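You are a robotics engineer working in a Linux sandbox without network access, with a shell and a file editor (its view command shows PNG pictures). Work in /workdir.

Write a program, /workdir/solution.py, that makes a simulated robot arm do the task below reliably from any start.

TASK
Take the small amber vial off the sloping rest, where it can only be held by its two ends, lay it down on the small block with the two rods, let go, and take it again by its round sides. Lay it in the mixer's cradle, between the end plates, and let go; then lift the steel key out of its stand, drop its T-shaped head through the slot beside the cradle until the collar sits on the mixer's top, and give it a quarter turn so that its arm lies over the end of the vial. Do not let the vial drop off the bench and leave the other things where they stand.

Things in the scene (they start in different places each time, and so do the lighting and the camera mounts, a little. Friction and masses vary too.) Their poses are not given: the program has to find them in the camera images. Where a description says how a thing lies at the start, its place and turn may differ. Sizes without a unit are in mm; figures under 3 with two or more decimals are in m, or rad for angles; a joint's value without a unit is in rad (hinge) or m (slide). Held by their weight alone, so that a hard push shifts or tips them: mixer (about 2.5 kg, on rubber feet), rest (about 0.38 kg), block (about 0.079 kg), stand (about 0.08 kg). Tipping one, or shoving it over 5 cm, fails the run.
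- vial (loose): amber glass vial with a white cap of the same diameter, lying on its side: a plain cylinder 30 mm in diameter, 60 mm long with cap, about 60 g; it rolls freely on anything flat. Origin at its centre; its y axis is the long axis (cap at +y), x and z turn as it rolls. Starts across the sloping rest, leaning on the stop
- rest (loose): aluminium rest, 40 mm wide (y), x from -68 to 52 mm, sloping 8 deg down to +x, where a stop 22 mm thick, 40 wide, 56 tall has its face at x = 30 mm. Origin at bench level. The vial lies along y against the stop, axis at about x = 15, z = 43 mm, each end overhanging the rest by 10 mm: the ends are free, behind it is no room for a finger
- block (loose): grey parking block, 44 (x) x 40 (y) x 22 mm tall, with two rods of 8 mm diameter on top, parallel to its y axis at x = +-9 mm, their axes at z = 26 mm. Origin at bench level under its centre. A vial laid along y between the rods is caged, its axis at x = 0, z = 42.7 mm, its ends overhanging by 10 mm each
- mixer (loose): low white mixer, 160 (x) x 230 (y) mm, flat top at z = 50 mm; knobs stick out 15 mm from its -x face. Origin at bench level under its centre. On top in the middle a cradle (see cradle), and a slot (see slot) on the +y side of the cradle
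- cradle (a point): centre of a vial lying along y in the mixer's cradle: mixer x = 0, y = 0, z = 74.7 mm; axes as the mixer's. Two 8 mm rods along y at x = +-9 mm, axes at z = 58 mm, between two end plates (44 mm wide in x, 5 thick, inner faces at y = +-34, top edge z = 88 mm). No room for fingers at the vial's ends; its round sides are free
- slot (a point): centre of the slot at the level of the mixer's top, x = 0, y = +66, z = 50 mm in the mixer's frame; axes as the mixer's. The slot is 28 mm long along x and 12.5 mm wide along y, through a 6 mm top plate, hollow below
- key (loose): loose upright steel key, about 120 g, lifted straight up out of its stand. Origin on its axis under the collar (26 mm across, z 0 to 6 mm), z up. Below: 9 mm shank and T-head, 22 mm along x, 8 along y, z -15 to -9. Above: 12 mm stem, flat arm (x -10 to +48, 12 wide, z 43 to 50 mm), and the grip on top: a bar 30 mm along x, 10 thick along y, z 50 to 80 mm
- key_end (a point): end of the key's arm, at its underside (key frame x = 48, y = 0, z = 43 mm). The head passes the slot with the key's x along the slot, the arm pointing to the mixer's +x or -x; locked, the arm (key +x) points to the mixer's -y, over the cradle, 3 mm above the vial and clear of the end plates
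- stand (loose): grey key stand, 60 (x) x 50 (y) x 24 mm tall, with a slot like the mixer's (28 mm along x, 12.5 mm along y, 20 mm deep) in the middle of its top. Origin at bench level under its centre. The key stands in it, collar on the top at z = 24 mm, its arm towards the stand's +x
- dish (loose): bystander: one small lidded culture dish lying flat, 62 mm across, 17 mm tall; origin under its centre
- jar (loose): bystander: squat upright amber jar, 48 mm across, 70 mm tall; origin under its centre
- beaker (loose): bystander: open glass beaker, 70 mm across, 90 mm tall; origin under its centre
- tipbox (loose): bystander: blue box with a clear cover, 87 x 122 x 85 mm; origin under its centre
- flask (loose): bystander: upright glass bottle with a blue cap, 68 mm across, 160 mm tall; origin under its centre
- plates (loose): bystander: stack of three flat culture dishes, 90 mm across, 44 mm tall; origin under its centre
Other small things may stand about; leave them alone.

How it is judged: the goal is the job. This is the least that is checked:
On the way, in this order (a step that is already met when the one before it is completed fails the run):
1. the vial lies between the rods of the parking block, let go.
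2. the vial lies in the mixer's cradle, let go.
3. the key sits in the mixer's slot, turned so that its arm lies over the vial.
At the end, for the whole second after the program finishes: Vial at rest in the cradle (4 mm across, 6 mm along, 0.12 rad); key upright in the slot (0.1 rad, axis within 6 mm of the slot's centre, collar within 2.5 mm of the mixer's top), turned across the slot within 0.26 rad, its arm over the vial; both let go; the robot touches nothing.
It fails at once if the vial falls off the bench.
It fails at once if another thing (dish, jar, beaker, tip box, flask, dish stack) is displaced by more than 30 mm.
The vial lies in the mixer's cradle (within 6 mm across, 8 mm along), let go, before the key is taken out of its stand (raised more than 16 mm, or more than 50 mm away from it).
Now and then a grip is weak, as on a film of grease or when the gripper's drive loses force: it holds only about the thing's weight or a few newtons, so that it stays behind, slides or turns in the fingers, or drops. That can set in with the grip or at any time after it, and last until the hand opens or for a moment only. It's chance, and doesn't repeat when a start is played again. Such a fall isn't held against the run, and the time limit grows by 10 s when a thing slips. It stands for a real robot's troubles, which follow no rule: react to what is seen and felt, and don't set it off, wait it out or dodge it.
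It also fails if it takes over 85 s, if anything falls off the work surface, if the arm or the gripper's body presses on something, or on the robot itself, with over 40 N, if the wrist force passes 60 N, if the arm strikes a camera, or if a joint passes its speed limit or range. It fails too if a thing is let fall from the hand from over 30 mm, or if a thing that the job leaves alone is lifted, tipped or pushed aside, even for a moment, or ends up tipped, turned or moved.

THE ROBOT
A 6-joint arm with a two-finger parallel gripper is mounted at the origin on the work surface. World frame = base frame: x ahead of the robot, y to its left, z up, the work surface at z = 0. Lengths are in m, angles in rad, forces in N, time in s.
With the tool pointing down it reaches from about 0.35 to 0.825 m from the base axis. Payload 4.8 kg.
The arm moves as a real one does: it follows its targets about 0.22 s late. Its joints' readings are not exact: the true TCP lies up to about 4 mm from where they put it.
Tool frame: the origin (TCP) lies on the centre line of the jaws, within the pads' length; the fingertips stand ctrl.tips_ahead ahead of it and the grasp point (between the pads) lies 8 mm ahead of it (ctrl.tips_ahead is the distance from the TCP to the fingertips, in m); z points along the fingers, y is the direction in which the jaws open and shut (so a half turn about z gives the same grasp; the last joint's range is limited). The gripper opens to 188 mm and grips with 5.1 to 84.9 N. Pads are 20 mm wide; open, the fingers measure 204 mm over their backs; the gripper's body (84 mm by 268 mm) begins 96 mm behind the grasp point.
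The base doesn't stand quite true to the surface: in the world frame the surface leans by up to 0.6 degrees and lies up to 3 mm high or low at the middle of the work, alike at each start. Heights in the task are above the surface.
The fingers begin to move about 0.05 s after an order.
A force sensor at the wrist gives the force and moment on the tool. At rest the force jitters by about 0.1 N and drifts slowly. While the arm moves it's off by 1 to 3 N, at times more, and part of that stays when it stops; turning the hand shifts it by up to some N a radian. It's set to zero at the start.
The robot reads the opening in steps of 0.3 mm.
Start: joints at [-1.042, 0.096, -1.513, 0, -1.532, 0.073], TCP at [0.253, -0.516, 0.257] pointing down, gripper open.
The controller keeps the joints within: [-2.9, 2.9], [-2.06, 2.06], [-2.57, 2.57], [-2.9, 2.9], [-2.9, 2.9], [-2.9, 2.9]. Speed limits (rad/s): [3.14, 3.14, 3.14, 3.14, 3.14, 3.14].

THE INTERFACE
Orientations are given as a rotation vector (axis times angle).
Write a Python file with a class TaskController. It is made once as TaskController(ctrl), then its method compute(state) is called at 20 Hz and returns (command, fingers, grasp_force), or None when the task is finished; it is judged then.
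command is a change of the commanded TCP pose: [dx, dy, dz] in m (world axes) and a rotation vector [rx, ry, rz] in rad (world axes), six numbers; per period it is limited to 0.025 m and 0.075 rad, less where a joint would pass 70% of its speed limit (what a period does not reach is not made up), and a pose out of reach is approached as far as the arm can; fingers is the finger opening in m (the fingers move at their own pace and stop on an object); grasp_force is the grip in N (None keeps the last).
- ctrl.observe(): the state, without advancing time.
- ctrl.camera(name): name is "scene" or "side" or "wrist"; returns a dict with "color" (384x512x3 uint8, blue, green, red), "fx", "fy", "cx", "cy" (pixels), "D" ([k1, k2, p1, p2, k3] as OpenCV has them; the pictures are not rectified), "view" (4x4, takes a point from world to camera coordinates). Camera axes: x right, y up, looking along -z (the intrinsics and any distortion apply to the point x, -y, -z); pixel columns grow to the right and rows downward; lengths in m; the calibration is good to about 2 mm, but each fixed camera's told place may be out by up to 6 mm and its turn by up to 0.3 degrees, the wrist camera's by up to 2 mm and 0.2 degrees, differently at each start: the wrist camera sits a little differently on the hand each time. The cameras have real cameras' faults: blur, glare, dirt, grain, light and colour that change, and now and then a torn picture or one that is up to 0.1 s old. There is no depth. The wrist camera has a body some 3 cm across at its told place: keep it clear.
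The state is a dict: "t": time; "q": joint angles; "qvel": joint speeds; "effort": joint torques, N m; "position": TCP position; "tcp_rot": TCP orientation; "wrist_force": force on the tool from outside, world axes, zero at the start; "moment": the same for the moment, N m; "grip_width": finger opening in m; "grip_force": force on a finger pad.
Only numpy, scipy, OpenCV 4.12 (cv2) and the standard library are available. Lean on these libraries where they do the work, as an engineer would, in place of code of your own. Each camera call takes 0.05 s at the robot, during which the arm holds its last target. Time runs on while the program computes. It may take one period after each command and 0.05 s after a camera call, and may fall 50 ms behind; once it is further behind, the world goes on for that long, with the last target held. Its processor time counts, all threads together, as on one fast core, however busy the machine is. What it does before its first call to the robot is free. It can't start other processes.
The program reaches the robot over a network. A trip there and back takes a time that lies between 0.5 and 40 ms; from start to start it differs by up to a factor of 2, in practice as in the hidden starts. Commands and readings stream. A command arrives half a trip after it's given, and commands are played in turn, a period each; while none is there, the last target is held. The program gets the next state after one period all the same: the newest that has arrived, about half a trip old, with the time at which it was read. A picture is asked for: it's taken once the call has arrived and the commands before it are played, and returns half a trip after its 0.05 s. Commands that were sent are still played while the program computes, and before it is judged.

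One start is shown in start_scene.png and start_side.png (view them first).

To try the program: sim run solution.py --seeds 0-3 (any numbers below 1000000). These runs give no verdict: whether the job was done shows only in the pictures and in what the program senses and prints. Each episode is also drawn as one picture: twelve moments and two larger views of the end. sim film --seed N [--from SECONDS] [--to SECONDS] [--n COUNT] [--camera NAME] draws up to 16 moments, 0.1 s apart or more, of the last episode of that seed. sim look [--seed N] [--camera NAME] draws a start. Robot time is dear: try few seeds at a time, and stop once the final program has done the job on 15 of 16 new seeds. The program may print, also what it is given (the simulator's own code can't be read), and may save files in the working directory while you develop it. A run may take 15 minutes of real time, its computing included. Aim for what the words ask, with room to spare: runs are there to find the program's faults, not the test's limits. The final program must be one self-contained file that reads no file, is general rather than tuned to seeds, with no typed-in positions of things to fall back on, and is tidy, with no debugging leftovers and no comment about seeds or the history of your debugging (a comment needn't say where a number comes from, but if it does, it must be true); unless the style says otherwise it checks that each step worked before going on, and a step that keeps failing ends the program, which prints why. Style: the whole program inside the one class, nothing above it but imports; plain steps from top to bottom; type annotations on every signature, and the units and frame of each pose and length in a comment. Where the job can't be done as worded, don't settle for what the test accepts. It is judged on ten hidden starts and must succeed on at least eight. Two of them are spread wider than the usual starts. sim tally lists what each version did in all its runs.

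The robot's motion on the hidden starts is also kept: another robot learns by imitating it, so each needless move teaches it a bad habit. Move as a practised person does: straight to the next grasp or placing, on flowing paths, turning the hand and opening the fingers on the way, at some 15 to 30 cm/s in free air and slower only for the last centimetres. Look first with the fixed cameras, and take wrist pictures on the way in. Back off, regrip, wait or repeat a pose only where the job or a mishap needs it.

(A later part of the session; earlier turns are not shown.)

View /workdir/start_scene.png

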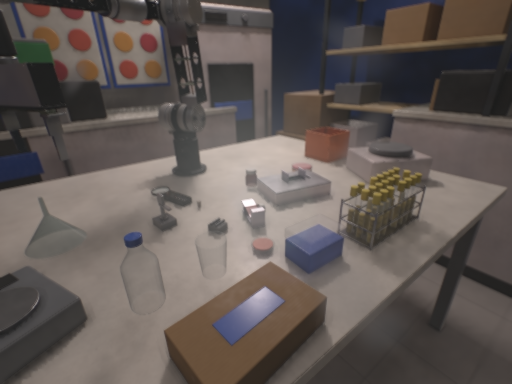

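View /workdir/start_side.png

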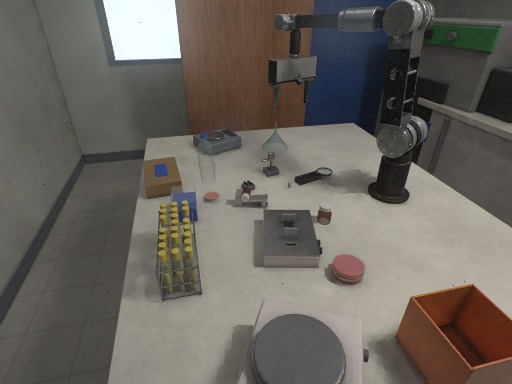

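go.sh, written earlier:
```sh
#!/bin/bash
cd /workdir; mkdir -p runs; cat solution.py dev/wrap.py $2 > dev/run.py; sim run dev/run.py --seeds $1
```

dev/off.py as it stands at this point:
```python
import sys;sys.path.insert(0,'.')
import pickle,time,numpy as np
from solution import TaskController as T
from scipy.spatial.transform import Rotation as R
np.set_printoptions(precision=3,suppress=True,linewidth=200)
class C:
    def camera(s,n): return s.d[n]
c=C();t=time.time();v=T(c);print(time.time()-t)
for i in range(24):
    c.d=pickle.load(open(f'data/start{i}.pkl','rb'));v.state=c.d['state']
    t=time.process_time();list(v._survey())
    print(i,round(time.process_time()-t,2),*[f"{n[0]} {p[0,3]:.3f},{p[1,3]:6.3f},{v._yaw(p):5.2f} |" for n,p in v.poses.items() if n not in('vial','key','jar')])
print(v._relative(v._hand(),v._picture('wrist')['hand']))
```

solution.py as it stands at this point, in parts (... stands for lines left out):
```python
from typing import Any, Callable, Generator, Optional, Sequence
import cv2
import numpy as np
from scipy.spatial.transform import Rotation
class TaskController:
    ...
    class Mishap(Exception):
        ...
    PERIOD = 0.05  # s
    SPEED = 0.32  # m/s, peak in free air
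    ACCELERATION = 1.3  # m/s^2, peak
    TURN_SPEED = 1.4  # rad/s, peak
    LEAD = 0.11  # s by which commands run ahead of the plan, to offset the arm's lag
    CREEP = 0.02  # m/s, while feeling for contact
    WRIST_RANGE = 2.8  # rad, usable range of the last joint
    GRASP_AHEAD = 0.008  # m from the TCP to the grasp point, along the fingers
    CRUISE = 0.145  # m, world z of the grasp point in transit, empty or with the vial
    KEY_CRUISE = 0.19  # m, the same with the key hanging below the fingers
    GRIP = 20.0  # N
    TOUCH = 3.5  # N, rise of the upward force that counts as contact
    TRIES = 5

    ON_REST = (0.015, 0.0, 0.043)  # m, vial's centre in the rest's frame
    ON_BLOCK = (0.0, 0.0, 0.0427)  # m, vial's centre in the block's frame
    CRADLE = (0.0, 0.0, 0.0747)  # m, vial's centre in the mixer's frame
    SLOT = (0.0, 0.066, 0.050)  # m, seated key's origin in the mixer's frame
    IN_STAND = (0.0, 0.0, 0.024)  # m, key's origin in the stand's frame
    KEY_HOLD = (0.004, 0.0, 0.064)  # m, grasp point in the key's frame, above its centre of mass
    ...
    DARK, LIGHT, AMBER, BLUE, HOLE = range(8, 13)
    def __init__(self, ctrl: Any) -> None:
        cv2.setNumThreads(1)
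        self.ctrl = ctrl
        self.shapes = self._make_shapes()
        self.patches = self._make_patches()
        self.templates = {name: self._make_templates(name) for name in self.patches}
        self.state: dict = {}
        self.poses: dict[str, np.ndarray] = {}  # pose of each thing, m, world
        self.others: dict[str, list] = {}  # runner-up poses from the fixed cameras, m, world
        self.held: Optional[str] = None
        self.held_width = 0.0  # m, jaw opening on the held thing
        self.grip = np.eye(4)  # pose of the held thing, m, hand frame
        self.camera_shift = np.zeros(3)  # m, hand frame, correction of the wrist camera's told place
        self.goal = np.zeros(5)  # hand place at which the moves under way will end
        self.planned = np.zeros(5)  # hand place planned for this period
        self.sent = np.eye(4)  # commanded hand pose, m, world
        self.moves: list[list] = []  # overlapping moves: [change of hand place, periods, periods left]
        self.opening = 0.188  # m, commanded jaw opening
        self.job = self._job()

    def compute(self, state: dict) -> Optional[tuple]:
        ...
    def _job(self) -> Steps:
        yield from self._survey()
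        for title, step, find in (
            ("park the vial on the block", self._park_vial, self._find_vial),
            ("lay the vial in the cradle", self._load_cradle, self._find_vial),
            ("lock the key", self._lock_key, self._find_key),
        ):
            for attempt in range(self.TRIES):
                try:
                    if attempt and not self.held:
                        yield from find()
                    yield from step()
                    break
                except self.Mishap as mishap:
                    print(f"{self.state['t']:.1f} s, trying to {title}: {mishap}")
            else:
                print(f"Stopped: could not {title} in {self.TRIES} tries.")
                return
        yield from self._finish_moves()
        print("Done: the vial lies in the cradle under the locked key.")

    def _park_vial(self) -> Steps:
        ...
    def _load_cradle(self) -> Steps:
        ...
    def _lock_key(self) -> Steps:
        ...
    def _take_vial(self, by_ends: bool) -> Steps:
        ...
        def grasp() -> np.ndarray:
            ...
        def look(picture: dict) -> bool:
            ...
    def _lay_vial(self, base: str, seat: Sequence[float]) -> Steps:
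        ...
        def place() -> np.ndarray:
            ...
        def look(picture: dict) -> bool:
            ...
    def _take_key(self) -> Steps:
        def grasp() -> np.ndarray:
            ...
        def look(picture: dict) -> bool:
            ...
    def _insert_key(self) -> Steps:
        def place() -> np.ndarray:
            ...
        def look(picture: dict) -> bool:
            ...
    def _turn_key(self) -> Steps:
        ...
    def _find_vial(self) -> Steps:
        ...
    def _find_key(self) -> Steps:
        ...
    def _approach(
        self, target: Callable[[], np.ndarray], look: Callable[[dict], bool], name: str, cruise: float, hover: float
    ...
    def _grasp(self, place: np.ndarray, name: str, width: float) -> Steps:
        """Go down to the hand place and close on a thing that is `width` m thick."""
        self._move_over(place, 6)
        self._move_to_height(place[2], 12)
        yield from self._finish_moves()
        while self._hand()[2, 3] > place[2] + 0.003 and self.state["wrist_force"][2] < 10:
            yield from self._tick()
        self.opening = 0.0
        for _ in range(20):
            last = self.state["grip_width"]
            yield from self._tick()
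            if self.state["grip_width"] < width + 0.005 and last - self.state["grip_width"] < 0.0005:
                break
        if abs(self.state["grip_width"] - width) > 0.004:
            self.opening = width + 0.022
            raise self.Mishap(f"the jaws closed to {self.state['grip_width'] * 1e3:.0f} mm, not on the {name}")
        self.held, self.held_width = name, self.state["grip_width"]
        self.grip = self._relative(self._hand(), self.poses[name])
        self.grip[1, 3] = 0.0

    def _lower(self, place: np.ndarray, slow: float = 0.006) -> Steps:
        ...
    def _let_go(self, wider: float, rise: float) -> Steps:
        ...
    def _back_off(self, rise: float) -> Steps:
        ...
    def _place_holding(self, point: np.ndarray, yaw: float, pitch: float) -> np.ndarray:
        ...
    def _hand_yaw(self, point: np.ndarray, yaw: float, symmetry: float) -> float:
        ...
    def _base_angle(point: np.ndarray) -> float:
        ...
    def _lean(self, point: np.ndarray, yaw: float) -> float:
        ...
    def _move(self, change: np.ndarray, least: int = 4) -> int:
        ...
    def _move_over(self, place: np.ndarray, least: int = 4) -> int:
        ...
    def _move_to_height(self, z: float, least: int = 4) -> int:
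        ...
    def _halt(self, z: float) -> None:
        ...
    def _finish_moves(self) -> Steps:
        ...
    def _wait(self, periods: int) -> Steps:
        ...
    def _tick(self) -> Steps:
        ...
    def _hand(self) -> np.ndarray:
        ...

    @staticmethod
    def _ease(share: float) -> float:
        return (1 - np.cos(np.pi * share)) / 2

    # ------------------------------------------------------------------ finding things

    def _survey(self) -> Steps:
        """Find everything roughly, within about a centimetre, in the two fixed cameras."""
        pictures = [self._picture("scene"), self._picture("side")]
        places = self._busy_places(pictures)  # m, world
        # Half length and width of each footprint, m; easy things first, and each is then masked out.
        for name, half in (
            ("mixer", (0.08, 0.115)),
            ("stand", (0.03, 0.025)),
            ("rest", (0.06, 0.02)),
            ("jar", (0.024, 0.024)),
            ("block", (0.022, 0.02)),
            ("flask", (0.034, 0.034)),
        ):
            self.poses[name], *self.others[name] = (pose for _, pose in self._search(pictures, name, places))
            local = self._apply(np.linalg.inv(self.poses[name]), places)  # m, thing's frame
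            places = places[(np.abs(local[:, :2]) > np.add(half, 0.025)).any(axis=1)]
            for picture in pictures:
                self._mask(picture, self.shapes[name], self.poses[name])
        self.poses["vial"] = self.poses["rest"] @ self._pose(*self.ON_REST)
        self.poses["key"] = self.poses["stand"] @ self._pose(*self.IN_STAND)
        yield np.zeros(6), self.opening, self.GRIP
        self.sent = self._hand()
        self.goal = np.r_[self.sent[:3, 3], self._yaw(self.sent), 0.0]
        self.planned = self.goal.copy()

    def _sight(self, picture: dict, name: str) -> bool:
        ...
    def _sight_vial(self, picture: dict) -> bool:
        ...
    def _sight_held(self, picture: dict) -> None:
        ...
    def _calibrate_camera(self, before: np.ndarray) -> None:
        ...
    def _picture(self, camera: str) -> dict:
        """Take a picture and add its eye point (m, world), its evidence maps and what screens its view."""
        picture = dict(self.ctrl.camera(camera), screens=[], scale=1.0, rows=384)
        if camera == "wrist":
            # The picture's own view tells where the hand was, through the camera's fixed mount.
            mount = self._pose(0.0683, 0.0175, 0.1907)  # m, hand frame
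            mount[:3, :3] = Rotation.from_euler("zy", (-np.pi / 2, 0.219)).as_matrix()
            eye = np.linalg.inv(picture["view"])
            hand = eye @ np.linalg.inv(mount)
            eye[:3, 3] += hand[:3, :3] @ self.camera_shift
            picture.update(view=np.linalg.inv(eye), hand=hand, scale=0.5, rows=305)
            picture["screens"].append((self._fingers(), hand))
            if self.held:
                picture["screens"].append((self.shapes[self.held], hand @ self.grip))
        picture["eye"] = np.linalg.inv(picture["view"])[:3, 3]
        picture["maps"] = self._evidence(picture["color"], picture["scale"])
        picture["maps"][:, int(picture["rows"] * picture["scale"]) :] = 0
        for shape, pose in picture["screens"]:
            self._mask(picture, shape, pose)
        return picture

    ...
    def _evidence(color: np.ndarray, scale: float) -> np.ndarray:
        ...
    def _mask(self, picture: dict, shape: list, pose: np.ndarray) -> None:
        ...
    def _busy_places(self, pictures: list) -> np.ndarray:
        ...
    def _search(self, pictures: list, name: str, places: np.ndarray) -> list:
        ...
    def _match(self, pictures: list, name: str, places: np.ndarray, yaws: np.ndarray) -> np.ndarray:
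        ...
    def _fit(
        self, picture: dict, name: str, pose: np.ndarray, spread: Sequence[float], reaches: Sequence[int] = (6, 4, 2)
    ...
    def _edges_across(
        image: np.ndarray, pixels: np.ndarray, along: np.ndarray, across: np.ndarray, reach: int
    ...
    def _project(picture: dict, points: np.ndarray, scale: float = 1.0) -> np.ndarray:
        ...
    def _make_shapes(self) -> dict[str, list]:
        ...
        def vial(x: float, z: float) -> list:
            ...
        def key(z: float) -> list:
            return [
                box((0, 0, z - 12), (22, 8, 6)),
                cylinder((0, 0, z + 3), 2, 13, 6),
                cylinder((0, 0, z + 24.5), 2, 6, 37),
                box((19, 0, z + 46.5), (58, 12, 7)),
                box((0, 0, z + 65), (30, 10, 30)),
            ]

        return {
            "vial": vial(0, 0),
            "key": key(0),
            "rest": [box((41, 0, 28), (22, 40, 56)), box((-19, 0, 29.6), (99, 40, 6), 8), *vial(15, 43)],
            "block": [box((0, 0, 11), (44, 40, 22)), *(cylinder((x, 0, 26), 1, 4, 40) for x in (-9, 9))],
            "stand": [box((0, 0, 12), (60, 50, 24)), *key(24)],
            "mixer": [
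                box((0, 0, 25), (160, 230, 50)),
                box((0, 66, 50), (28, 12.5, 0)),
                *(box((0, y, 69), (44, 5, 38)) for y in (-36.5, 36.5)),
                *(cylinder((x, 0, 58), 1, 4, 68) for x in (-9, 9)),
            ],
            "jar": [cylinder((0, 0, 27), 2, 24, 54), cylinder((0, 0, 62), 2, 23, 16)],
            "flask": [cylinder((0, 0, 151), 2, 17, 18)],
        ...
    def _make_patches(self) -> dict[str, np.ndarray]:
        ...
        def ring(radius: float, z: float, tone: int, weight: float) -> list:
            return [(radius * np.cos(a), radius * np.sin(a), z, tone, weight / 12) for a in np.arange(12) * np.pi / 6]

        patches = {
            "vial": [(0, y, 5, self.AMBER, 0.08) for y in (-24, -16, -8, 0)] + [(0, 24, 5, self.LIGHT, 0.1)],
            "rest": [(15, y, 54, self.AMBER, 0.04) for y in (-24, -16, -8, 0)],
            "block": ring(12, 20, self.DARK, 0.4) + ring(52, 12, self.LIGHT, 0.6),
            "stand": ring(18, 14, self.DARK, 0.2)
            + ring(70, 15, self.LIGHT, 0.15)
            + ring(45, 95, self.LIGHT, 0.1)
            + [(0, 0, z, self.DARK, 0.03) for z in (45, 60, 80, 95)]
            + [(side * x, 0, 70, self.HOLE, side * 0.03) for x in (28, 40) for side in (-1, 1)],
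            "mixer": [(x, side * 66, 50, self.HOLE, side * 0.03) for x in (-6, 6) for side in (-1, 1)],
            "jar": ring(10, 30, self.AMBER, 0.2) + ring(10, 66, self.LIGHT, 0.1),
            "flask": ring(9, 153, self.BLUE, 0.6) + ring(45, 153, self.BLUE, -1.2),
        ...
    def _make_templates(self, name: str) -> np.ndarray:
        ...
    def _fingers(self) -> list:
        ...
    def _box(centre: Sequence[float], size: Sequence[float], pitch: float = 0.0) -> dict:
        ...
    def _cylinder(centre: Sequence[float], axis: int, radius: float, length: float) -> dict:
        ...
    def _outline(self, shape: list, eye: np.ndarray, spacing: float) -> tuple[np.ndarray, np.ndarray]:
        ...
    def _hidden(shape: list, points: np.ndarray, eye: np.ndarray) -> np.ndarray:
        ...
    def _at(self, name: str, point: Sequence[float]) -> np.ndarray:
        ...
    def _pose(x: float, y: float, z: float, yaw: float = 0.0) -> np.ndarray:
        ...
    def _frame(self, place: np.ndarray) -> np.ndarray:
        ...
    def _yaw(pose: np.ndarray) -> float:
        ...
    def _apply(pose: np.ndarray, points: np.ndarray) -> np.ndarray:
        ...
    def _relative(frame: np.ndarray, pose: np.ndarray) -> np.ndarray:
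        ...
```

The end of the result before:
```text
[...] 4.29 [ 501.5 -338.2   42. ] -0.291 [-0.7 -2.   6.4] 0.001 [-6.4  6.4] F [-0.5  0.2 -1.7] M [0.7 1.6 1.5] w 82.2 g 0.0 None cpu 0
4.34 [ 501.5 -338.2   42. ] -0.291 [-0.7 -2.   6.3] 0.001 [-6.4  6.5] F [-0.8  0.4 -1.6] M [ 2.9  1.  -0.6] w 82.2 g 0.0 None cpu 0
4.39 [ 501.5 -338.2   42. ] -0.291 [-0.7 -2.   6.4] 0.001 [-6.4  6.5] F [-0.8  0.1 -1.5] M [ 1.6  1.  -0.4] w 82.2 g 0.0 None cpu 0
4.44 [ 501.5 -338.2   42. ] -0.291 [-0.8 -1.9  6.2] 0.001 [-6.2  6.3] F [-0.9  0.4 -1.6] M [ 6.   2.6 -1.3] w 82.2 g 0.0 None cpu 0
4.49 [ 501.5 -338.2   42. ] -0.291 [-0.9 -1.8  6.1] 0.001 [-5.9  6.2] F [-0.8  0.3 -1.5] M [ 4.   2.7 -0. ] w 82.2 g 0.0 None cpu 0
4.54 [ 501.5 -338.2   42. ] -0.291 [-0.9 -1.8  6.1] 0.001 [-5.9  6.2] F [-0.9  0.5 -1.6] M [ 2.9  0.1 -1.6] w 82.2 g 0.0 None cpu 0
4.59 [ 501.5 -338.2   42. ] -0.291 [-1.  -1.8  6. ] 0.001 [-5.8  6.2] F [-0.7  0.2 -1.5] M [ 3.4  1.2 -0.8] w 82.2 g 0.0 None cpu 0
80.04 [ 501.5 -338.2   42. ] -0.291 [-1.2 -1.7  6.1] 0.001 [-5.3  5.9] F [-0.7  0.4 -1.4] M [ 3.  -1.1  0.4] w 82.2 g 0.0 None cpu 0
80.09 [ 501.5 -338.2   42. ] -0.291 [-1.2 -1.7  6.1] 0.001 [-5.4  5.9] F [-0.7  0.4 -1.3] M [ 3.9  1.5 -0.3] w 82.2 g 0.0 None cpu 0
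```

```bash
cd /workdir; python3 - <<'E'
s=open('solution.py').read()
def rep(a,b):
    global s
    assert a in s,a
    s=s.replace(a,b)
rep('''        self.goal = np.zeros(5)  # hand place at which the moves under way will end
        self.planned = np.zeros(5)  # hand place planned for this period
        self.sent = np.eye(4)  # commanded hand pose, m, world
''','''        self.mount = np.eye(4)  # told pose of the wrist camera, m, hand frame
        self.goal = np.array(self.START)  # hand place at which the moves under way will end
        self.planned = self.goal.copy()  # hand place planned for this period
        self.sent = self._frame(self.goal)  # commanded hand pose, m, world
''')
rep('''    CRUISE = 0.145''','''    START = (0.253, -0.516, 0.249, -1.115, 0.0)  # hand place the arm is commanded to when the program begins
    CRUISE = 0.145''')
rep('''        yield np.zeros(6), self.opening, self.GRIP
        self.sent = self._hand()
        self.goal = np.r_[self.sent[:3, 3], self._yaw(self.sent), 0.0]
        self.planned = self.goal.copy()
''','''        eye = np.linalg.inv(self.ctrl.camera("wrist")["view"])  # m, world
        self.state = self.ctrl.observe()
        self.mount = self._relative(self._hand(), eye)
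''')
rep("def _survey(self) -> Steps:","def _survey(self) -> None:")
rep("yield from self._survey()","self._survey()")
rep('''            mount = self._pose(0.0683, 0.0175, 0.1907)  # m, hand frame
            mount[:3, :3] = Rotation.from_euler("zy", (-np.pi / 2, 0.219)).as_matrix()
''','')
rep("np.linalg.inv(mount)","np.linalg.inv(self.mount)")
rep('''        while self._hand()[2, 3] > place[2] + 0.003 and self.state["wrist_force"][2] < 10:
            yield from self._tick()
''','')
rep('''"flask": [cylinder((0, 0, 151), 2, 17, 18)],''','''"flask": [cylinder((0, 0, 151), 2, 17, 18), cylinder((0, 0, 52), 2, 34, 104)],''')
rep("ring(45, 153, self.BLUE, -1.2)","ring(45, 153, self.BLUE, -0.6) + ring(20, 70, self.LIGHT, 0.3)")
open('solution.py','w').write(s)
E
sed -i "s/list(v._survey())/v._survey()/; s/^class C:/class C:\n    def observe(s): return s.d['state']/" dev/off.py
export OMP_NUM_THREADS=1 OPENBLAS_NUM_THREADS=1; python3 dev/off.py | cut -c1-8,102- | head -25| paste - - - -; dev/go.sh 3-3; python3 dev/an.py 1
```

View /workdir/pics/a.png

```text
1.831335	0 1.11 m0.650,-0.378, 0.00 |	1 0.92 m0.645,-0.424, 0.20 |	2 1.01 m0.650,-0.445, 0.00 |
3 1.05 m0.677,-0.436, 0.10 |	4 1.37 m0.630,-0.409,-0.20 |	5 0.98 m0.661,-0.409, 0.15 |	6 1.19 m0.654,-0.427,-0.05 |
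7 1.28 m0.696,-0.460, 0.20 |	8 1.37 m0.650,-0.462, 0.15 |	9 1.07 m0.672,-0.427,-0.15 |	10 0.88  0.658,-0.421, 0.15 |
11 0.91  0.674,-0.442, 0.15 |	12 0.99  0.618,-0.454,-0.05 |	13 0.88  0.615,-0.457,-0.20 |	14 0.82  0.633,-0.421,-0.20 |
15 0.93  0.696,-0.424,-0.15 |	16 1.34  0.716,-0.472,-0.15 |	17 1.22  0.379, 0.359,-0.20 |	18 1.1 m0.657,-0.403,-0.20 |
19 1.11  0.664,-0.448,-0.10 |	20 1.27  0.670,-0.436,-0.20 |	21 1.15  0.618,-0.478, 0.00 |	22 1.14  0.650,-0.415, 0.00 |
23 1.05  0.656,-0.445, 0.20 |			
seed 3: ran (20.29 s, 0.51 s of it while the program computed)
  peaks (forces smoothed over 0.04 s; joint_speed as a share of its limit): {'wrist_N': 22.54, 'joint_speed': 0.44}
  printed:
    8.9 s, trying to lay the vial in the cradle: the vial is not seen where it should be
    11.3 s, trying to lay the vial in the cradle: the jaws closed to 60 mm, not on the vial
    13.6 s, trying to lay the vial in the cradle: the jaws closed to 60 mm, not on the vial
    16.5 s, trying to lay the vial in the cradle: the jaws closed to 60 mm, not on the vial
    19.0 s, trying to lay the vial in the cradle: the jaws closed to 60 mm, not on the vial
    Stopped: could not lay the vial in the cradle in 5 tries.
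    saved run 1
seed 3 drawn, picture: /workdir/pics/film_27_3.png
1 run
2 1.84 rest  q 0.56 [ 488.6 -332.9   -0.1] [-16.5   0.    0. ] moved [ 3.1  0.1 -0.1] hand [ 445.9 -380.7  198.6]
2 1.84 vial  q 0.62 [ 502.7 -337.1   42.9] [-17.3   0.    0. ] moved [-0.3  0.1 -0. ] hand [ 445.9 -380.7  198.6]
3 2.46 rest  q 0.58 [ 488.  -334.    -2.1] [-17.5   0.    0. ] moved [ 2.3 -1.1 -2. ] hand [ 505.4 -336.8  137.8]
3 2.46 vial  q 0.53 [ 501.5 -338.2   41. ] [-16.5   0.    0. ] moved [-0.8  0.3  0.1] hand [ 505.4 -336.8  137.8]
4 4.12 vial (held) q 0.75 [ 0.7  0.7 -1.6] [-0.  0.  0.] moved [ 1.3  0.3 -1.3] hand [ 505.8 -328.3  138.4]
4 4.12 block  q 0.24 [ 559.2 -216.6    0.1] [169.6   0.    0. ] moved [-2.8 -1.1  0.1] hand [ 505.8 -328.3  138.4]
5 4.73 vial (held) q 0.74 [ 0.7  0.9 -2.1] [-0.1  0.   0. ] moved [ 0.   0.2 -0.6] hand [ 566.5 -213.4  133.4]
5 4.73 block  q 0.71 [ 562.  -209.2    0. ] [-179.2    0.     0. ] moved [-0.   0.3  0. ] hand [ 566.5 -213.4  133.4]
6 6.00 vial  q 0.73 [ 562.6 -209.4   42.5] [0.5 0.  0. ] moved [0.1 0.2 0.3] hand [ 561.3 -210.3   43. ]
7 8.32 vial  q 0.22 [ 564.9 -206.    43.2] [-0.2  0.   0. ] moved [2.3 3.4 0.7] hand [ 563.2 -210.    90.4]
8 8.53 vial  q 0.21 [ 564.8 -205.9   43.1] [-0.4  0.   0. ] moved [2.2 3.5 0.6] hand [ 563.1 -209.9   90.6]
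9 8.74 vial  q 0.20 [ 565. -206.   43.] [-0.4  0.   0. ] moved [2.3 3.3 0.5] hand [ 563.1 -209.8   90.7]
10 8.95 vial  q 0.14 [ 564.9 -211.7   43.3] [1.3 0.  0. ] moved [ 2.3 -2.3  0.8] hand [ 563.  -209.8   90.4]
11 9.62 vial  q 0.40 [ 565.5 -213.6   43.1] [-0.9  0.   0. ] moved [ 2.9 -4.3  0.5] hand [ 563.2 -209.9  139.5]
12 11.93 vial  q 0.28 [ 566.5 -212.9   42.5] [1.3 0.  0. ] moved [ 1.   0.8 -0.6] hand [ 566.  -216.1   92.6]
13 14.19 vial  q 0.19 [ 567.  -216.5   42.5] [3.2 0.  0. ] moved [ 0.5 -3.6 -0.1] hand [ 568.8 -209.9   91.4]
14 14.41 vial  q 0.16 [ 567.9 -212.8   42. ] [3.5 0.  0. ] moved [ 1.4  0.1 -0.5] hand [ 567.2 -211.3   91.8]
15 14.62 vial  q 0.21 [ 567.5 -212.8   41.9] [3.8 0.  0. ] moved [ 1.   0.1 -0.6] hand [ 566.8 -212.6   92.4]
16 14.84 vial  q 0.25 [ 567.5 -212.7   41.9] [3.6 0.  0. ] moved [ 1.   0.2 -0.6] hand [ 566.8 -213.3   92.6]
17 17.11 vial  q 0.21 [ 568.7 -212.7   41.5] [6.1 0.  0. ] moved [ 1.2  0.  -0.4] hand [ 567.9 -214.9   91. ]
18 17.32 vial  q 0.26 [ 568.  -212.9   41.5] [5.4 0.  0. ] moved [ 0.5 -0.3 -0.4] hand [ 567.2 -214.3   91.3]
```

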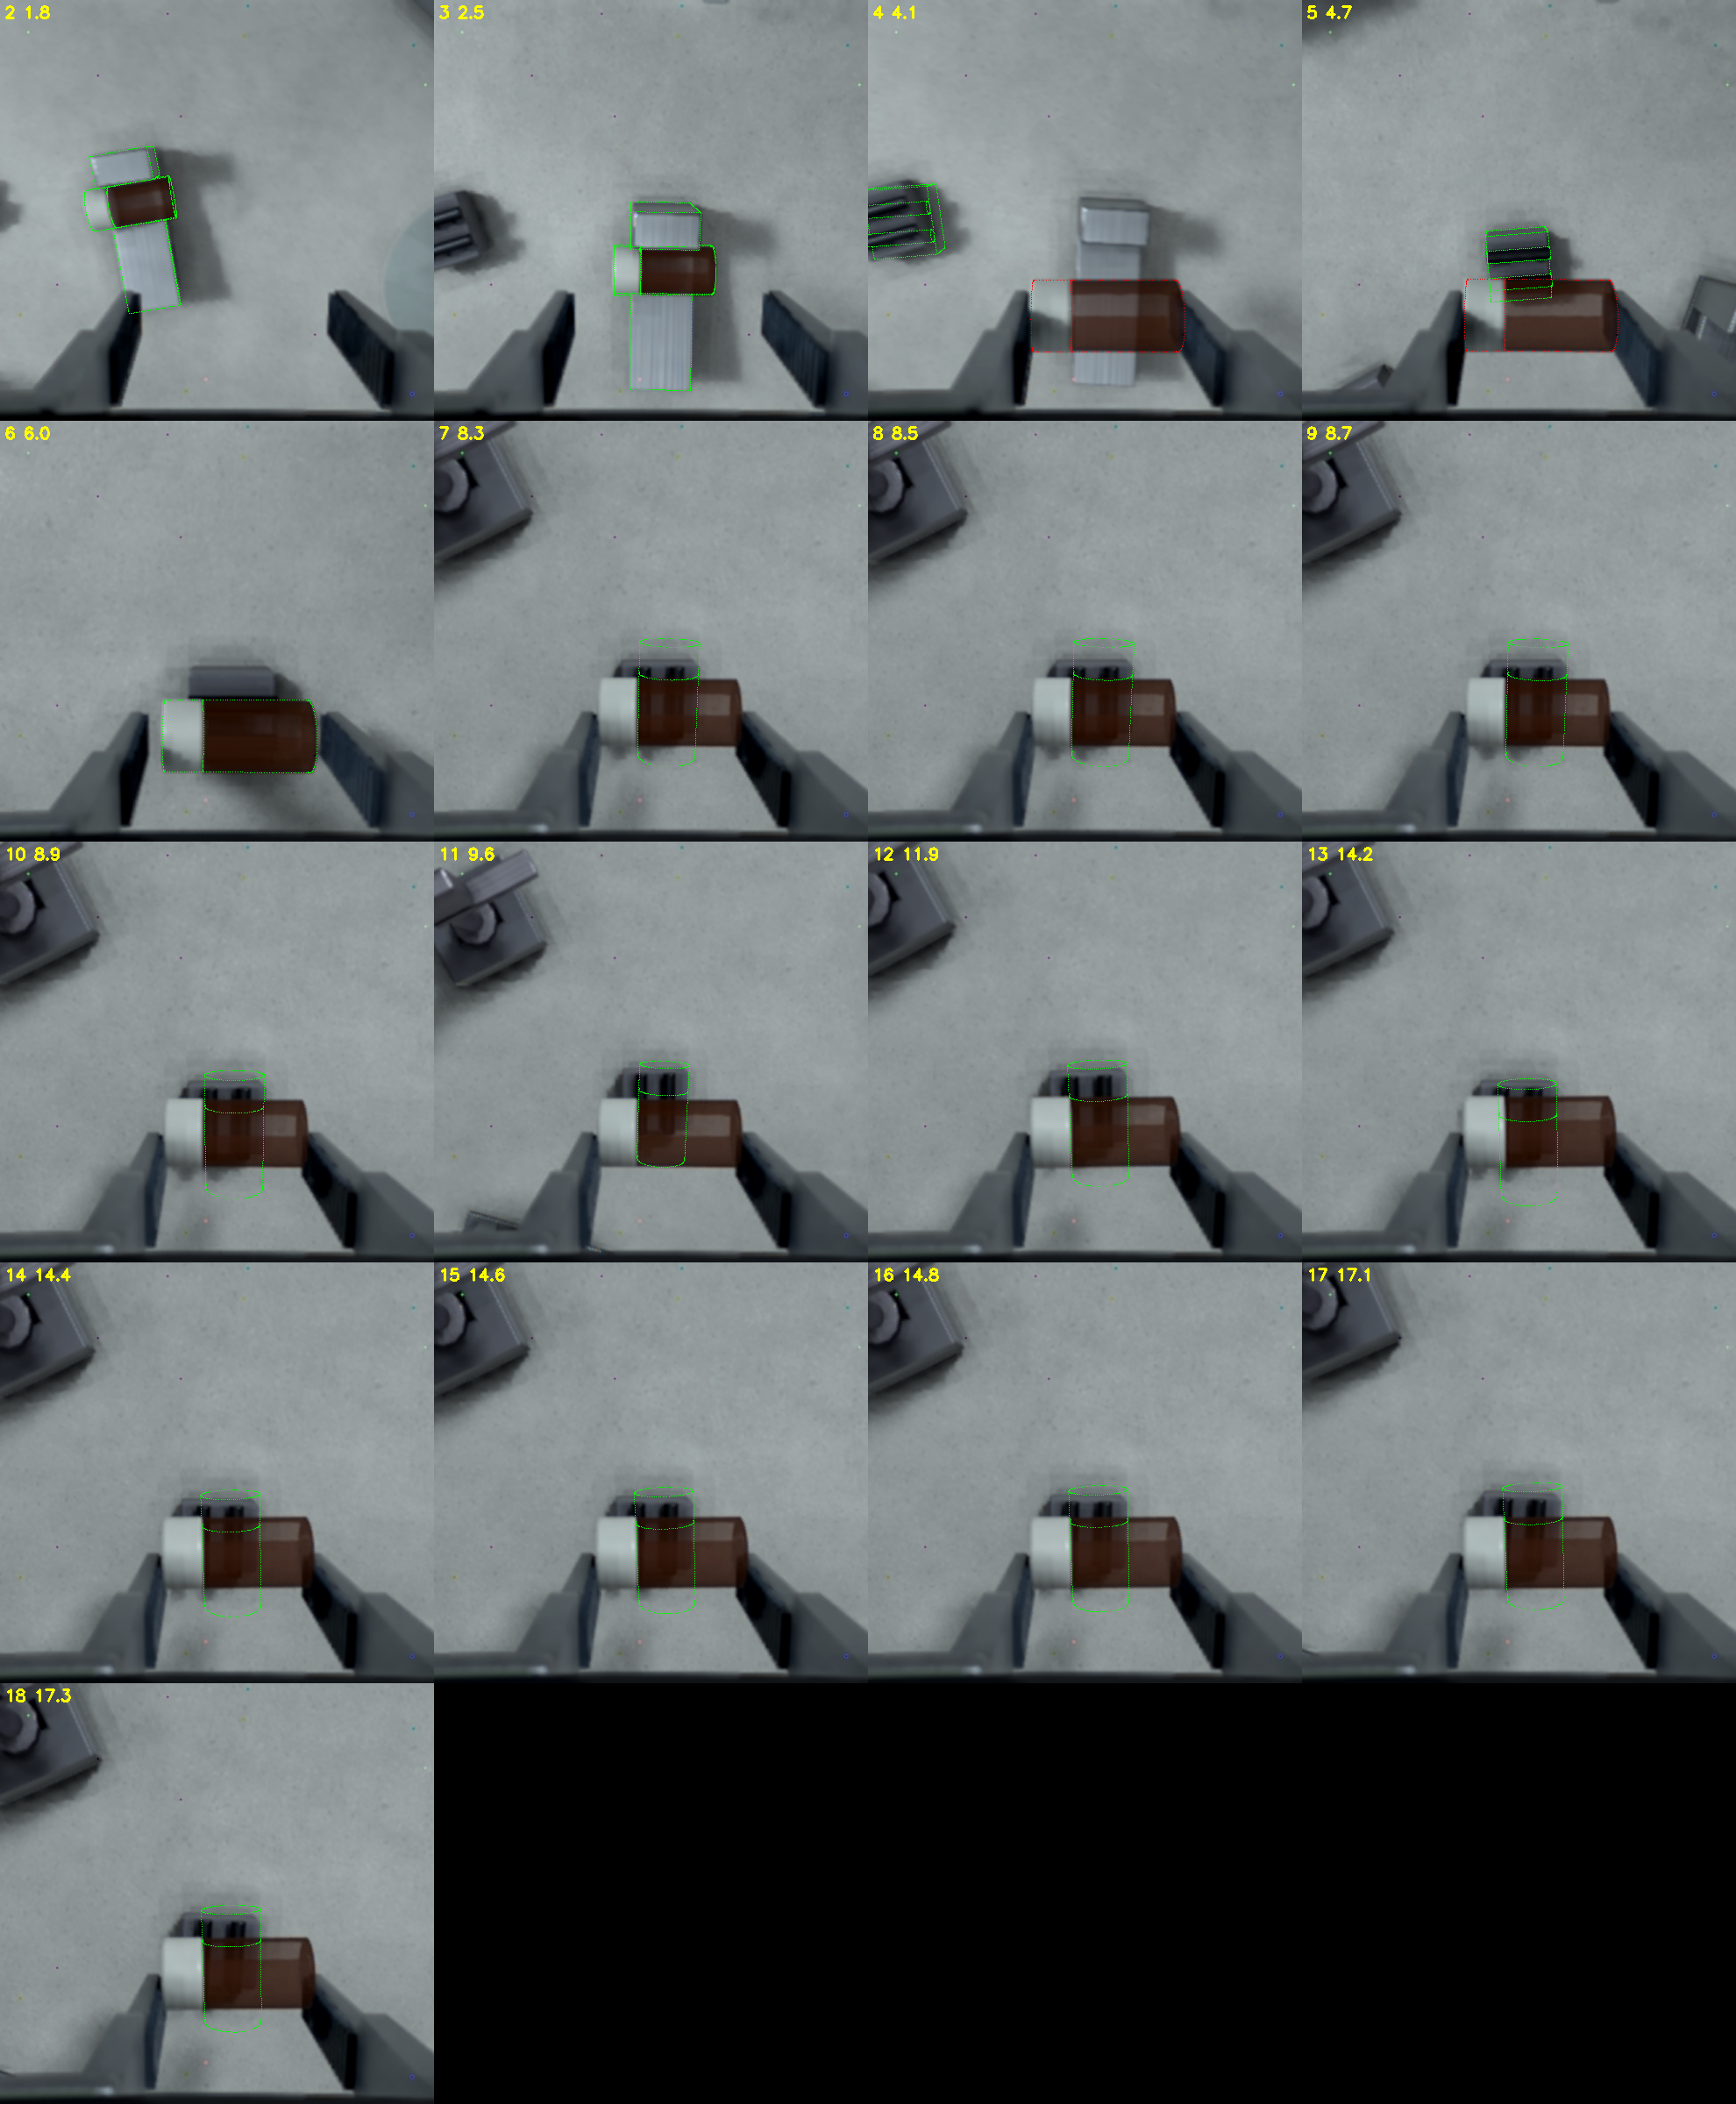

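```bash
cd /workdir; python3 dev/an.py 1 3.0 6.3
```

```text
3.02 [ 501.5 -338.2   42.2] -0.288 [ 1.   0.5 17.7] 0.002 [ 0.4 -0.2] F [-0.9 -0.2 -1.9] M [ 2.8 -0.6  0.5] w 82.2 g 0.0 None cpu 0
3.08 [ 501.5 -338.2   41. ] -0.288 [ 0.6  0.5 11.6] 0.001 [ 1.  -0.5] F [-1.7 -0.5 -2.2] M [ 1.7 -0.2 -0. ] w 82.2 g 0.0 None cpu 0
3.12 [ 501.5 -338.2   41. ] -0.288 [0.3 0.4 5.9] 0.001 [ 1.3 -0.7] F [-1.4  0.7 -3. ] M [ 0.6 -0.9  0.3] w 82.2 g 0.0 None cpu 0
3.17 [ 501.5 -338.2   41. ] -0.288 [0.  0.3 2.1] 0.001 [ 1.6 -0.9] F [-1.   0.9 -3. ] M [ 3.6  0.7 -0.3] w 82.2 g 0.0 None cpu 0
3.23 [ 501.5 -338.2   41. ] -0.288 [0.  0.2 0.5] 0.001 [ 1.2 -0.7] F [-0.7  0.  -2.3] M [3.  2.7 0.7] w 78.2 g 0.0 None cpu 0
3.27 [ 501.5 -338.2   41. ] -0.288 [ 0.2 -0.1  0.2] 0.000 [ 0.5 -0.2] F [-0.8  0.4 -2. ] M [ 1.8  0.7 -0.3] w 68.8 g 0.0 None cpu 0
3.33 [ 501.5 -338.2   41. ] -0.288 [ 0.4 -0.3  0.3] 0.000 [-0.2  0.2] F [-0.5  0.6 -1.9] M [ 5.3  0.9 -1.5] w 60.1 g 19.9 None cpu 0
3.38 [ 501.5 -338.2   42.6] -0.288 [ 0.4 -0.3 -1.3] -0.000 [-0.2  0.2] F [-0.6  0.2 -0.9] M [ 4.7 -2.9  1.1] w 60.1 g 19.9 vial cpu 0
3.42 [ 501.5 -338.2   47. ] -0.288 [ 0.4 -0.4 -5.7] -0.000 [-0.2  0.2] F [-0.5  0.5 -1.5] M [ 5.5 -4.4 -0.6] w 60.1 g 19.9 vial cpu 0
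3.48 [ 501.5 -338.2   54.1] -0.288 [  0.4  -0.4 -12.8] -0.000 [-0.2  0.2] F [-0.3  0.6 -1.4] M [ 5.3 -2.6 -1.8] w 60.1 g 19.9 vial cpu 0
3.52 [ 501.5 -338.2   63.5] -0.288 [  0.   -0.3 -22.2] -0.001 [ 0.7 -0.2] F [ 0.4 -0.7 -1.7] M [ -8.1 -11.7  -1.6] w 60.1 g 7.7 vial cpu 0
3.58 [ 501.5 -338.2   74.6] -0.288 [ -2.3   1.1 -32.5] -0.001 [ 6.4 -3.9] F [-1.5  0.6 -4.4] M [3.9 1.2 2. ] w 60.1 g 6.4 vial cpu 0
3.62 [ 501.5 -338.2   86.8] -0.288 [ -5.    2.7 -39.8] -0.001 [13.7 -8.2] F [-1.   0.3 -5.1] M [ 4.5  1.7 -0.5] w 59.8 g 20.1 vial cpu 0
3.67 [ 501.5 -338.2   99.3] -0.288 [ -6.1   3.2 -43.1] -0.001 [ 17.2 -10. ] F [-1.9  0.9 -4. ] M [ 7.8 10.2 -0. ] w 59.8 g 20.0 vial cpu 1
3.73 [ 501.5 -338.2  111.5] -0.288 [ -4.4   2.3 -44. ] -0.001 [13.6 -7.8] F [-0.5  0.7 -2.5] M [ 2.1 -0.5 -0.5] w 59.8 g 20.0 vial cpu 0
3.77 [ 502.2 -336.8  122.5] -0.286 [ -3.1  -0.3 -42.9] -0.003 [ 8.7 -5. ] F [-0.4  0.2 -2.4] M [ 0.4 -0.3  0.5] w 59.8 g 20.0 vial cpu 0
3.83 [ 504.2 -332.8  131.9] -0.278 [ -3.7  -5.2 -39.8] -0.010 [ 5.1 -2.9] F [ 0.4  0.1 -2.3] M [ 0.1 -5.3 -1.2] w 59.8 g 20.0 vial cpu 0
3.88 [ 507.6 -326.2  139. ] -0.267 [ -6.9 -11.9 -34.6] -0.022 [ 4.8 -2.7] F [-0.9  0.4 -1.9] M [ 1.6  0.5 -0. ] w 59.8 g 20.0 vial cpu 0
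3.92 [ 512.1 -317.4  143.5] -0.251 [-11.2 -20.7 -27.7] -0.038 [ 4.2 -2.4] F [-0.   0.5 -0.8] M [ 0.6 -2.   1.8] w 59.8 g 20.0 vial cpu 0
3.98 [ 517.5 -306.8  145. ] -0.232 [-16.6 -30.9 -19.3] -0.056 [ 3.6 -2. ] F [-0.7 -0.7 -0.5] M [-1.9  0.3  0.3] w 59.8 g 20.0 vial cpu 0
4.03 [ 523.6 -294.8  145. ] -0.210 [-22.4 -41.5 -11.2] -0.068 [8.9 6.3] F [-4. -6. -1.] M [-59.3  38.1  -0.5] w 59.8 g 20.0 vial cpu 0
4.08 [ 530.1 -281.9  145. ] -0.187 [-22.9 -44.2  -5.6] -0.072 [4.1 1.5] F [-2.6 -2.9 -0.1] M [-24.6  13.7   0.5] w 59.8 g 20.0 vial cpu 0
4.12 [ 536.8 -268.8  144.7] -0.163 [-23.  -45.6  -2.7] -0.077 [2.7 0.7] F [ 0.4  1.1 -1.2] M [ 12.9 -10.3   1.1] w 59.8 g 20.0 vial cpu 36
4.23 [ 543.4 -256.   144. ] -0.140 [-16.  -33.6  -0.2] -0.055 [2.7 1.3] F [-0.   0.2 -2.3] M [-0.9  0.1 -1.2] w 59.8 g 20.0 vial cpu 0
4.28 [ 549.5 -243.9  142.8] -0.118 [-15.9 -34.3   1.3] -0.056 [2.2 1.5] F [-0.4 -0.1 -1.8] M [-4.8  0.7 -0.2] w 59.8 g 20.0 vial cpu 0
4.33 [ 554.9 -233.3  141.2] -0.099 [-15.7 -33.6   2.7] -0.054 [2.3 1.3] F [-0.8 -0.9 -3.3] M [-1.4 -2.7  0.9] w 59.8 g 20.0 vial cpu 0
4.38 [ 559.4 -224.5  139.3] -0.083 [-14.8 -31.3   4.7] -0.051 [2.2 1.4] F [-0.9  0.  -2.4] M [ 5.7 -2.  -1.7] w 59.8 g 20.0 vial cpu 1
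4.43 [ 562.7 -218.   137.2] -0.072 [-13.1 -27.1   6.8] -0.043 [1.9 1.5] F [-1.3  0.6 -1.7] M [ 7.   3.8 -0.5] w 59.8 g 20.0 vial cpu 0
4.48 [ 564.8 -213.9  135. ] -0.064 [-10.  -21.    8.8] -0.032 [0.2 1.7] F [-0.5  2.4 -1.5] M [21.2 -2.9 -0.9] w 59.8 g 20.0 vial cpu 0
4.53 [ 565.5 -212.5  132.8] -0.062 [ -6.2 -14.4  10. ] -0.020 [-1.5  2.5] F [-1.2  1.2 -2.1] M [ 8.3 -1.  -1. ] w 59.8 g 20.0 vial cpu 0
4.58 [ 565.5 -212.5  130.7] -0.062 [-2.6 -7.9 10.5] -0.009 [-2.5  2.5] F [-0.4  1.6 -2.1] M [14.7 -2.1  0.1] w 59.8 g 20.0 vial cpu 0
4.63 [ 565.5 -212.5  128.8] -0.062 [ 0.3 -3.5 10.6] -0.002 [-4.3  2.3] F [-0.2  1.8 -2. ] M [ 14.5 -10.4  -0.3] w 59.8 g 20.0 vial cpu 0
4.68 [ 565.5 -212.5  127.2] -0.062 [ 1.4 -1.5  9.8] 0.001 [-4.2  2.4] F [-0.   1.1 -1.9] M [11.9 -4.9  0.5] w 59.8 g 20.0 vial cpu 0
4.73 [ 565.2 -212.4  124.5] -0.057 [ 1.5 -1.1  9.7] -0.003 [-2.9  2.2] F [-0.8  0.6 -2.6] M [ 4.7 -0.4  0.9] w 59.8 g 20.0 vial cpu 25
4.85 [ 564.4 -211.9  119.4] -0.043 [ 1.7 -1.3  9.6] -0.017 [-0.9  1.6] F [-1.2  0.5 -3. ] M [ 4.4  3.1 -0.5] w 59.8 g 20.0 vial cpu 0
4.90 [ 563.4 -211.3  112.2] -0.024 [ 2.7 -1.9 15.1] -0.036 [-1.1  1.7] F [-1.2  0.3 -2. ] M [ 1.3  0.7 -0.8] w 59.8 g 20.0 vial cpu 0
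4.95 [ 562.3 -210.7  103.3] -0.005 [ 3.6 -2.5 21.4] -0.049 [-1.7  1.9] F [-1.3  0.3 -1. ] M [ 2.  -2.5 -0.1] w 59.8 g 20.0 vial cpu 0
5.00 [ 561.5 -210.2   93.2] 0.009 [ 3.9 -2.6 27.1] -0.051 [-2.2  1.5] F [-0.7 -0.  -1.3] M [ 0.5 -1.2  1.4] w 59.8 g 20.0 vial cpu 0
5.05 [ 561.2 -210.1   82.6] 0.014 [ 3.1 -2.3 31. ] -0.041 [-1.9  1.1] F [-0.7 -0.1 -1.6] M [1.4 1.7 0.4] w 59.8 g 20.0 vial cpu 0
5.10 [ 561.2 -210.1   72.5] 0.014 [ 2.  -1.8 32.7] -0.025 [-1.1  0.9] F [-1.2 -0.6 -1.6] M [4.9 3.9 0.3] w 59.8 g 20.0 vial cpu 0
5.15 [ 561.2 -210.1   63.6] 0.014 [ 1.3 -1.4 31.9] -0.013 [-0.6  0.7] F [-0.9  0.3 -1.8] M [5.7 2.2 1.4] w 59.8 g 20.0 vial cpu 0
5.20 [ 561.2 -210.1   56.7] 0.014 [ 0.7 -1.2 28.6] -0.006 [-0.1  0.5] F [-1.3 -0.1 -2.6] M [3.1 1.5 0.6] w 59.8 g 20.0 vial cpu 0
5.25 [ 561.2 -210.1   51.3] 0.014 [ 0.4 -1.  23.8] -0.003 [0.6 0.2] F [-0.7 -0.7 -2.7] M [3.3 0.5 0.5] w 59.8 g 20.0 vial cpu 0
5.30 [ 561.2 -210.1   48.8] 0.014 [-0.  -0.8 17.2] -0.001 [ 1.3 -0. ] F [-0.8  0.1 -3.8] M [2.9 1.1 0.8] w 59.8 g 20.0 vial cpu 0
5.35 [ 561.2 -210.1   47.8] 0.014 [-0.2 -0.8 10.8] -0.001 [ 1.7 -0.1] F [-0.4  0.4 -3.4] M [ 2.8  0.2 -0.6] w 59.8 g 20.0 vial cpu 0
5.40 [ 561.2 -210.1   46.8] 0.014 [-0.4 -0.8  6.2] -0.001 [ 1.9 -0.2] F [-0.9  0.3 -3.5] M [ 1.6 -0.6  0.6] w 59.8 g 20.0 vial cpu 0
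5.45 [ 561.2 -210.1   45.8] 0.014 [-0.5 -0.6  3.9] -0.001 [ 1.8 -0.6] F [-0.9  0.4 -3.2] M [ 4.   1.7 -0.6] w 59.8 g 20.0 vial cpu 0
5.50 [ 561.2 -210.1   44.8] 0.014 [-0.2 -0.6  3.4] -0.001 [ 0.9 -0.4] F [-1.1  0.2 -3. ] M [3.1 1.1 0.6] w 59.8 g 20.0 vial cpu 0
5.55 [ 561.2 -210.1   43.8] 0.014 [ 0.2 -0.8  3.6] -0.001 [-0.1  0.1] F [-0.6 -0.2 -2.5] M [ 0.6 -0.8  2.3] w 59.8 g 20.0 vial cpu 0
5.60 [ 561.2 -210.1   42.8] 0.014 [ 0.3 -0.7  3.7] -0.000 [-0.6  0.1] F [-1.  -0.1 -2.3] M [ 1.9 -0.6 -0.2] w 59.8 g 20.0 vial cpu 0
5.65 [ 561.2 -210.1   41.8] 0.014 [ 0.4 -0.5  3.8] -0.000 [-0.7  0.2] F [-0.6  0.4 -2.2] M [4.3 0.5 1. ] w 59.8 g 20.0 vial cpu 0
5.70 [ 561.2 -210.1   41.8] 0.014 [ 0.5 -0.4  2.9] -0.000 [-0.8  0.2] F [-1.2  0.5 -2. ] M [ 2.5 -2.1  0.5] w 59.8 g 20.0 vial cpu 1
5.75 [ 561.2 -210.1   44.5] 0.014 [ 0.5 -0.4  0. ] 0.000 [-0.7  0.4] F [-1.   0.5  2.1] M [1.2 2.8 0.5] w 59.8 g 20.0 vial cpu 0
5.80 [ 561.2 -210.1   44.5] 0.014 [ 0.5 -0.4 -0.1] 0.001 [-0.4  0.4] F [-1.   0.4  5.1] M [ 0.2  3.2 -0.1] w 59.8 g 20.0 None cpu 0
5.85 [ 561.2 -210.1   44.5] 0.014 [ 0.5 -0.4 -0.1] 0.001 [-0.4  0.4] F [-1.   0.5  4.8] M [-1.6  4.3 -1.1] w 59.8 g 20.0 None cpu 0
5.90 [ 561.2 -210.1   44.5] 0.014 [ 0.6 -0.3 -0.9] 0.000 [-0.9  0.2] F [-1.3  0.4 -1.8] M [ 1.2  1.1 -0.7] w 63.8 g 0.0 None cpu 0
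5.95 [ 561.2 -210.1   44.5] 0.014 [ 0.3 -0.3 -1.4] 0.000 [-0.6  0.1] F [-1.1  0.2 -2.2] M [ 2.8  3.5 -1.1] w 71.5 g 0.0 None cpu 0
6.00 [ 561.2 -210.1   45.8] 0.014 [ 0.2 -0.2 -2.4] 0.000 [-0.2  0.1] F [-1.2  0.2 -1. ] M [ 4.3 -0.1 -0.2] w 74.5 g 0.0 None cpu 11
6.12 [ 561.2 -210.1   49.7] 0.014 [ 0.3 -0.2 -6.4] 0.001 [-0.5  0.1] F [-0.9  0.1 -1. ] M [ 3.1 -0.1  0.9] w 75.8 g 0.0 None cpu 0
6.17 [ 561.2 -210.1   55.7] 0.014 [  0.1  -0.2 -12.6] 0.000 [-0.1  0. ] F [-0.5  0.1 -2. ] M [-0.5 -4.2 -0.4] w 76.2 g 0.0 None cpu 0
6.22 [ 561.2 -210.1   63.1] 0.014 [ -1.2   0.2 -19.8] 0.000 [ 3.5 -1. ] F [-1.1  0.  -1.2] M [ 2.7 -3.1  0.5] w 76.2 g 0.0 None cpu 9
6.27 [ 561.2 -210.1   70.9] 0.014 [ -3.4   0.9 -26.7] 0.000 [ 9.2 -2.9] F [-1.5  0.7 -4.5] M [ 3.8  2.  -0.3] w 76.2 g 0.0 None cpu 0
```

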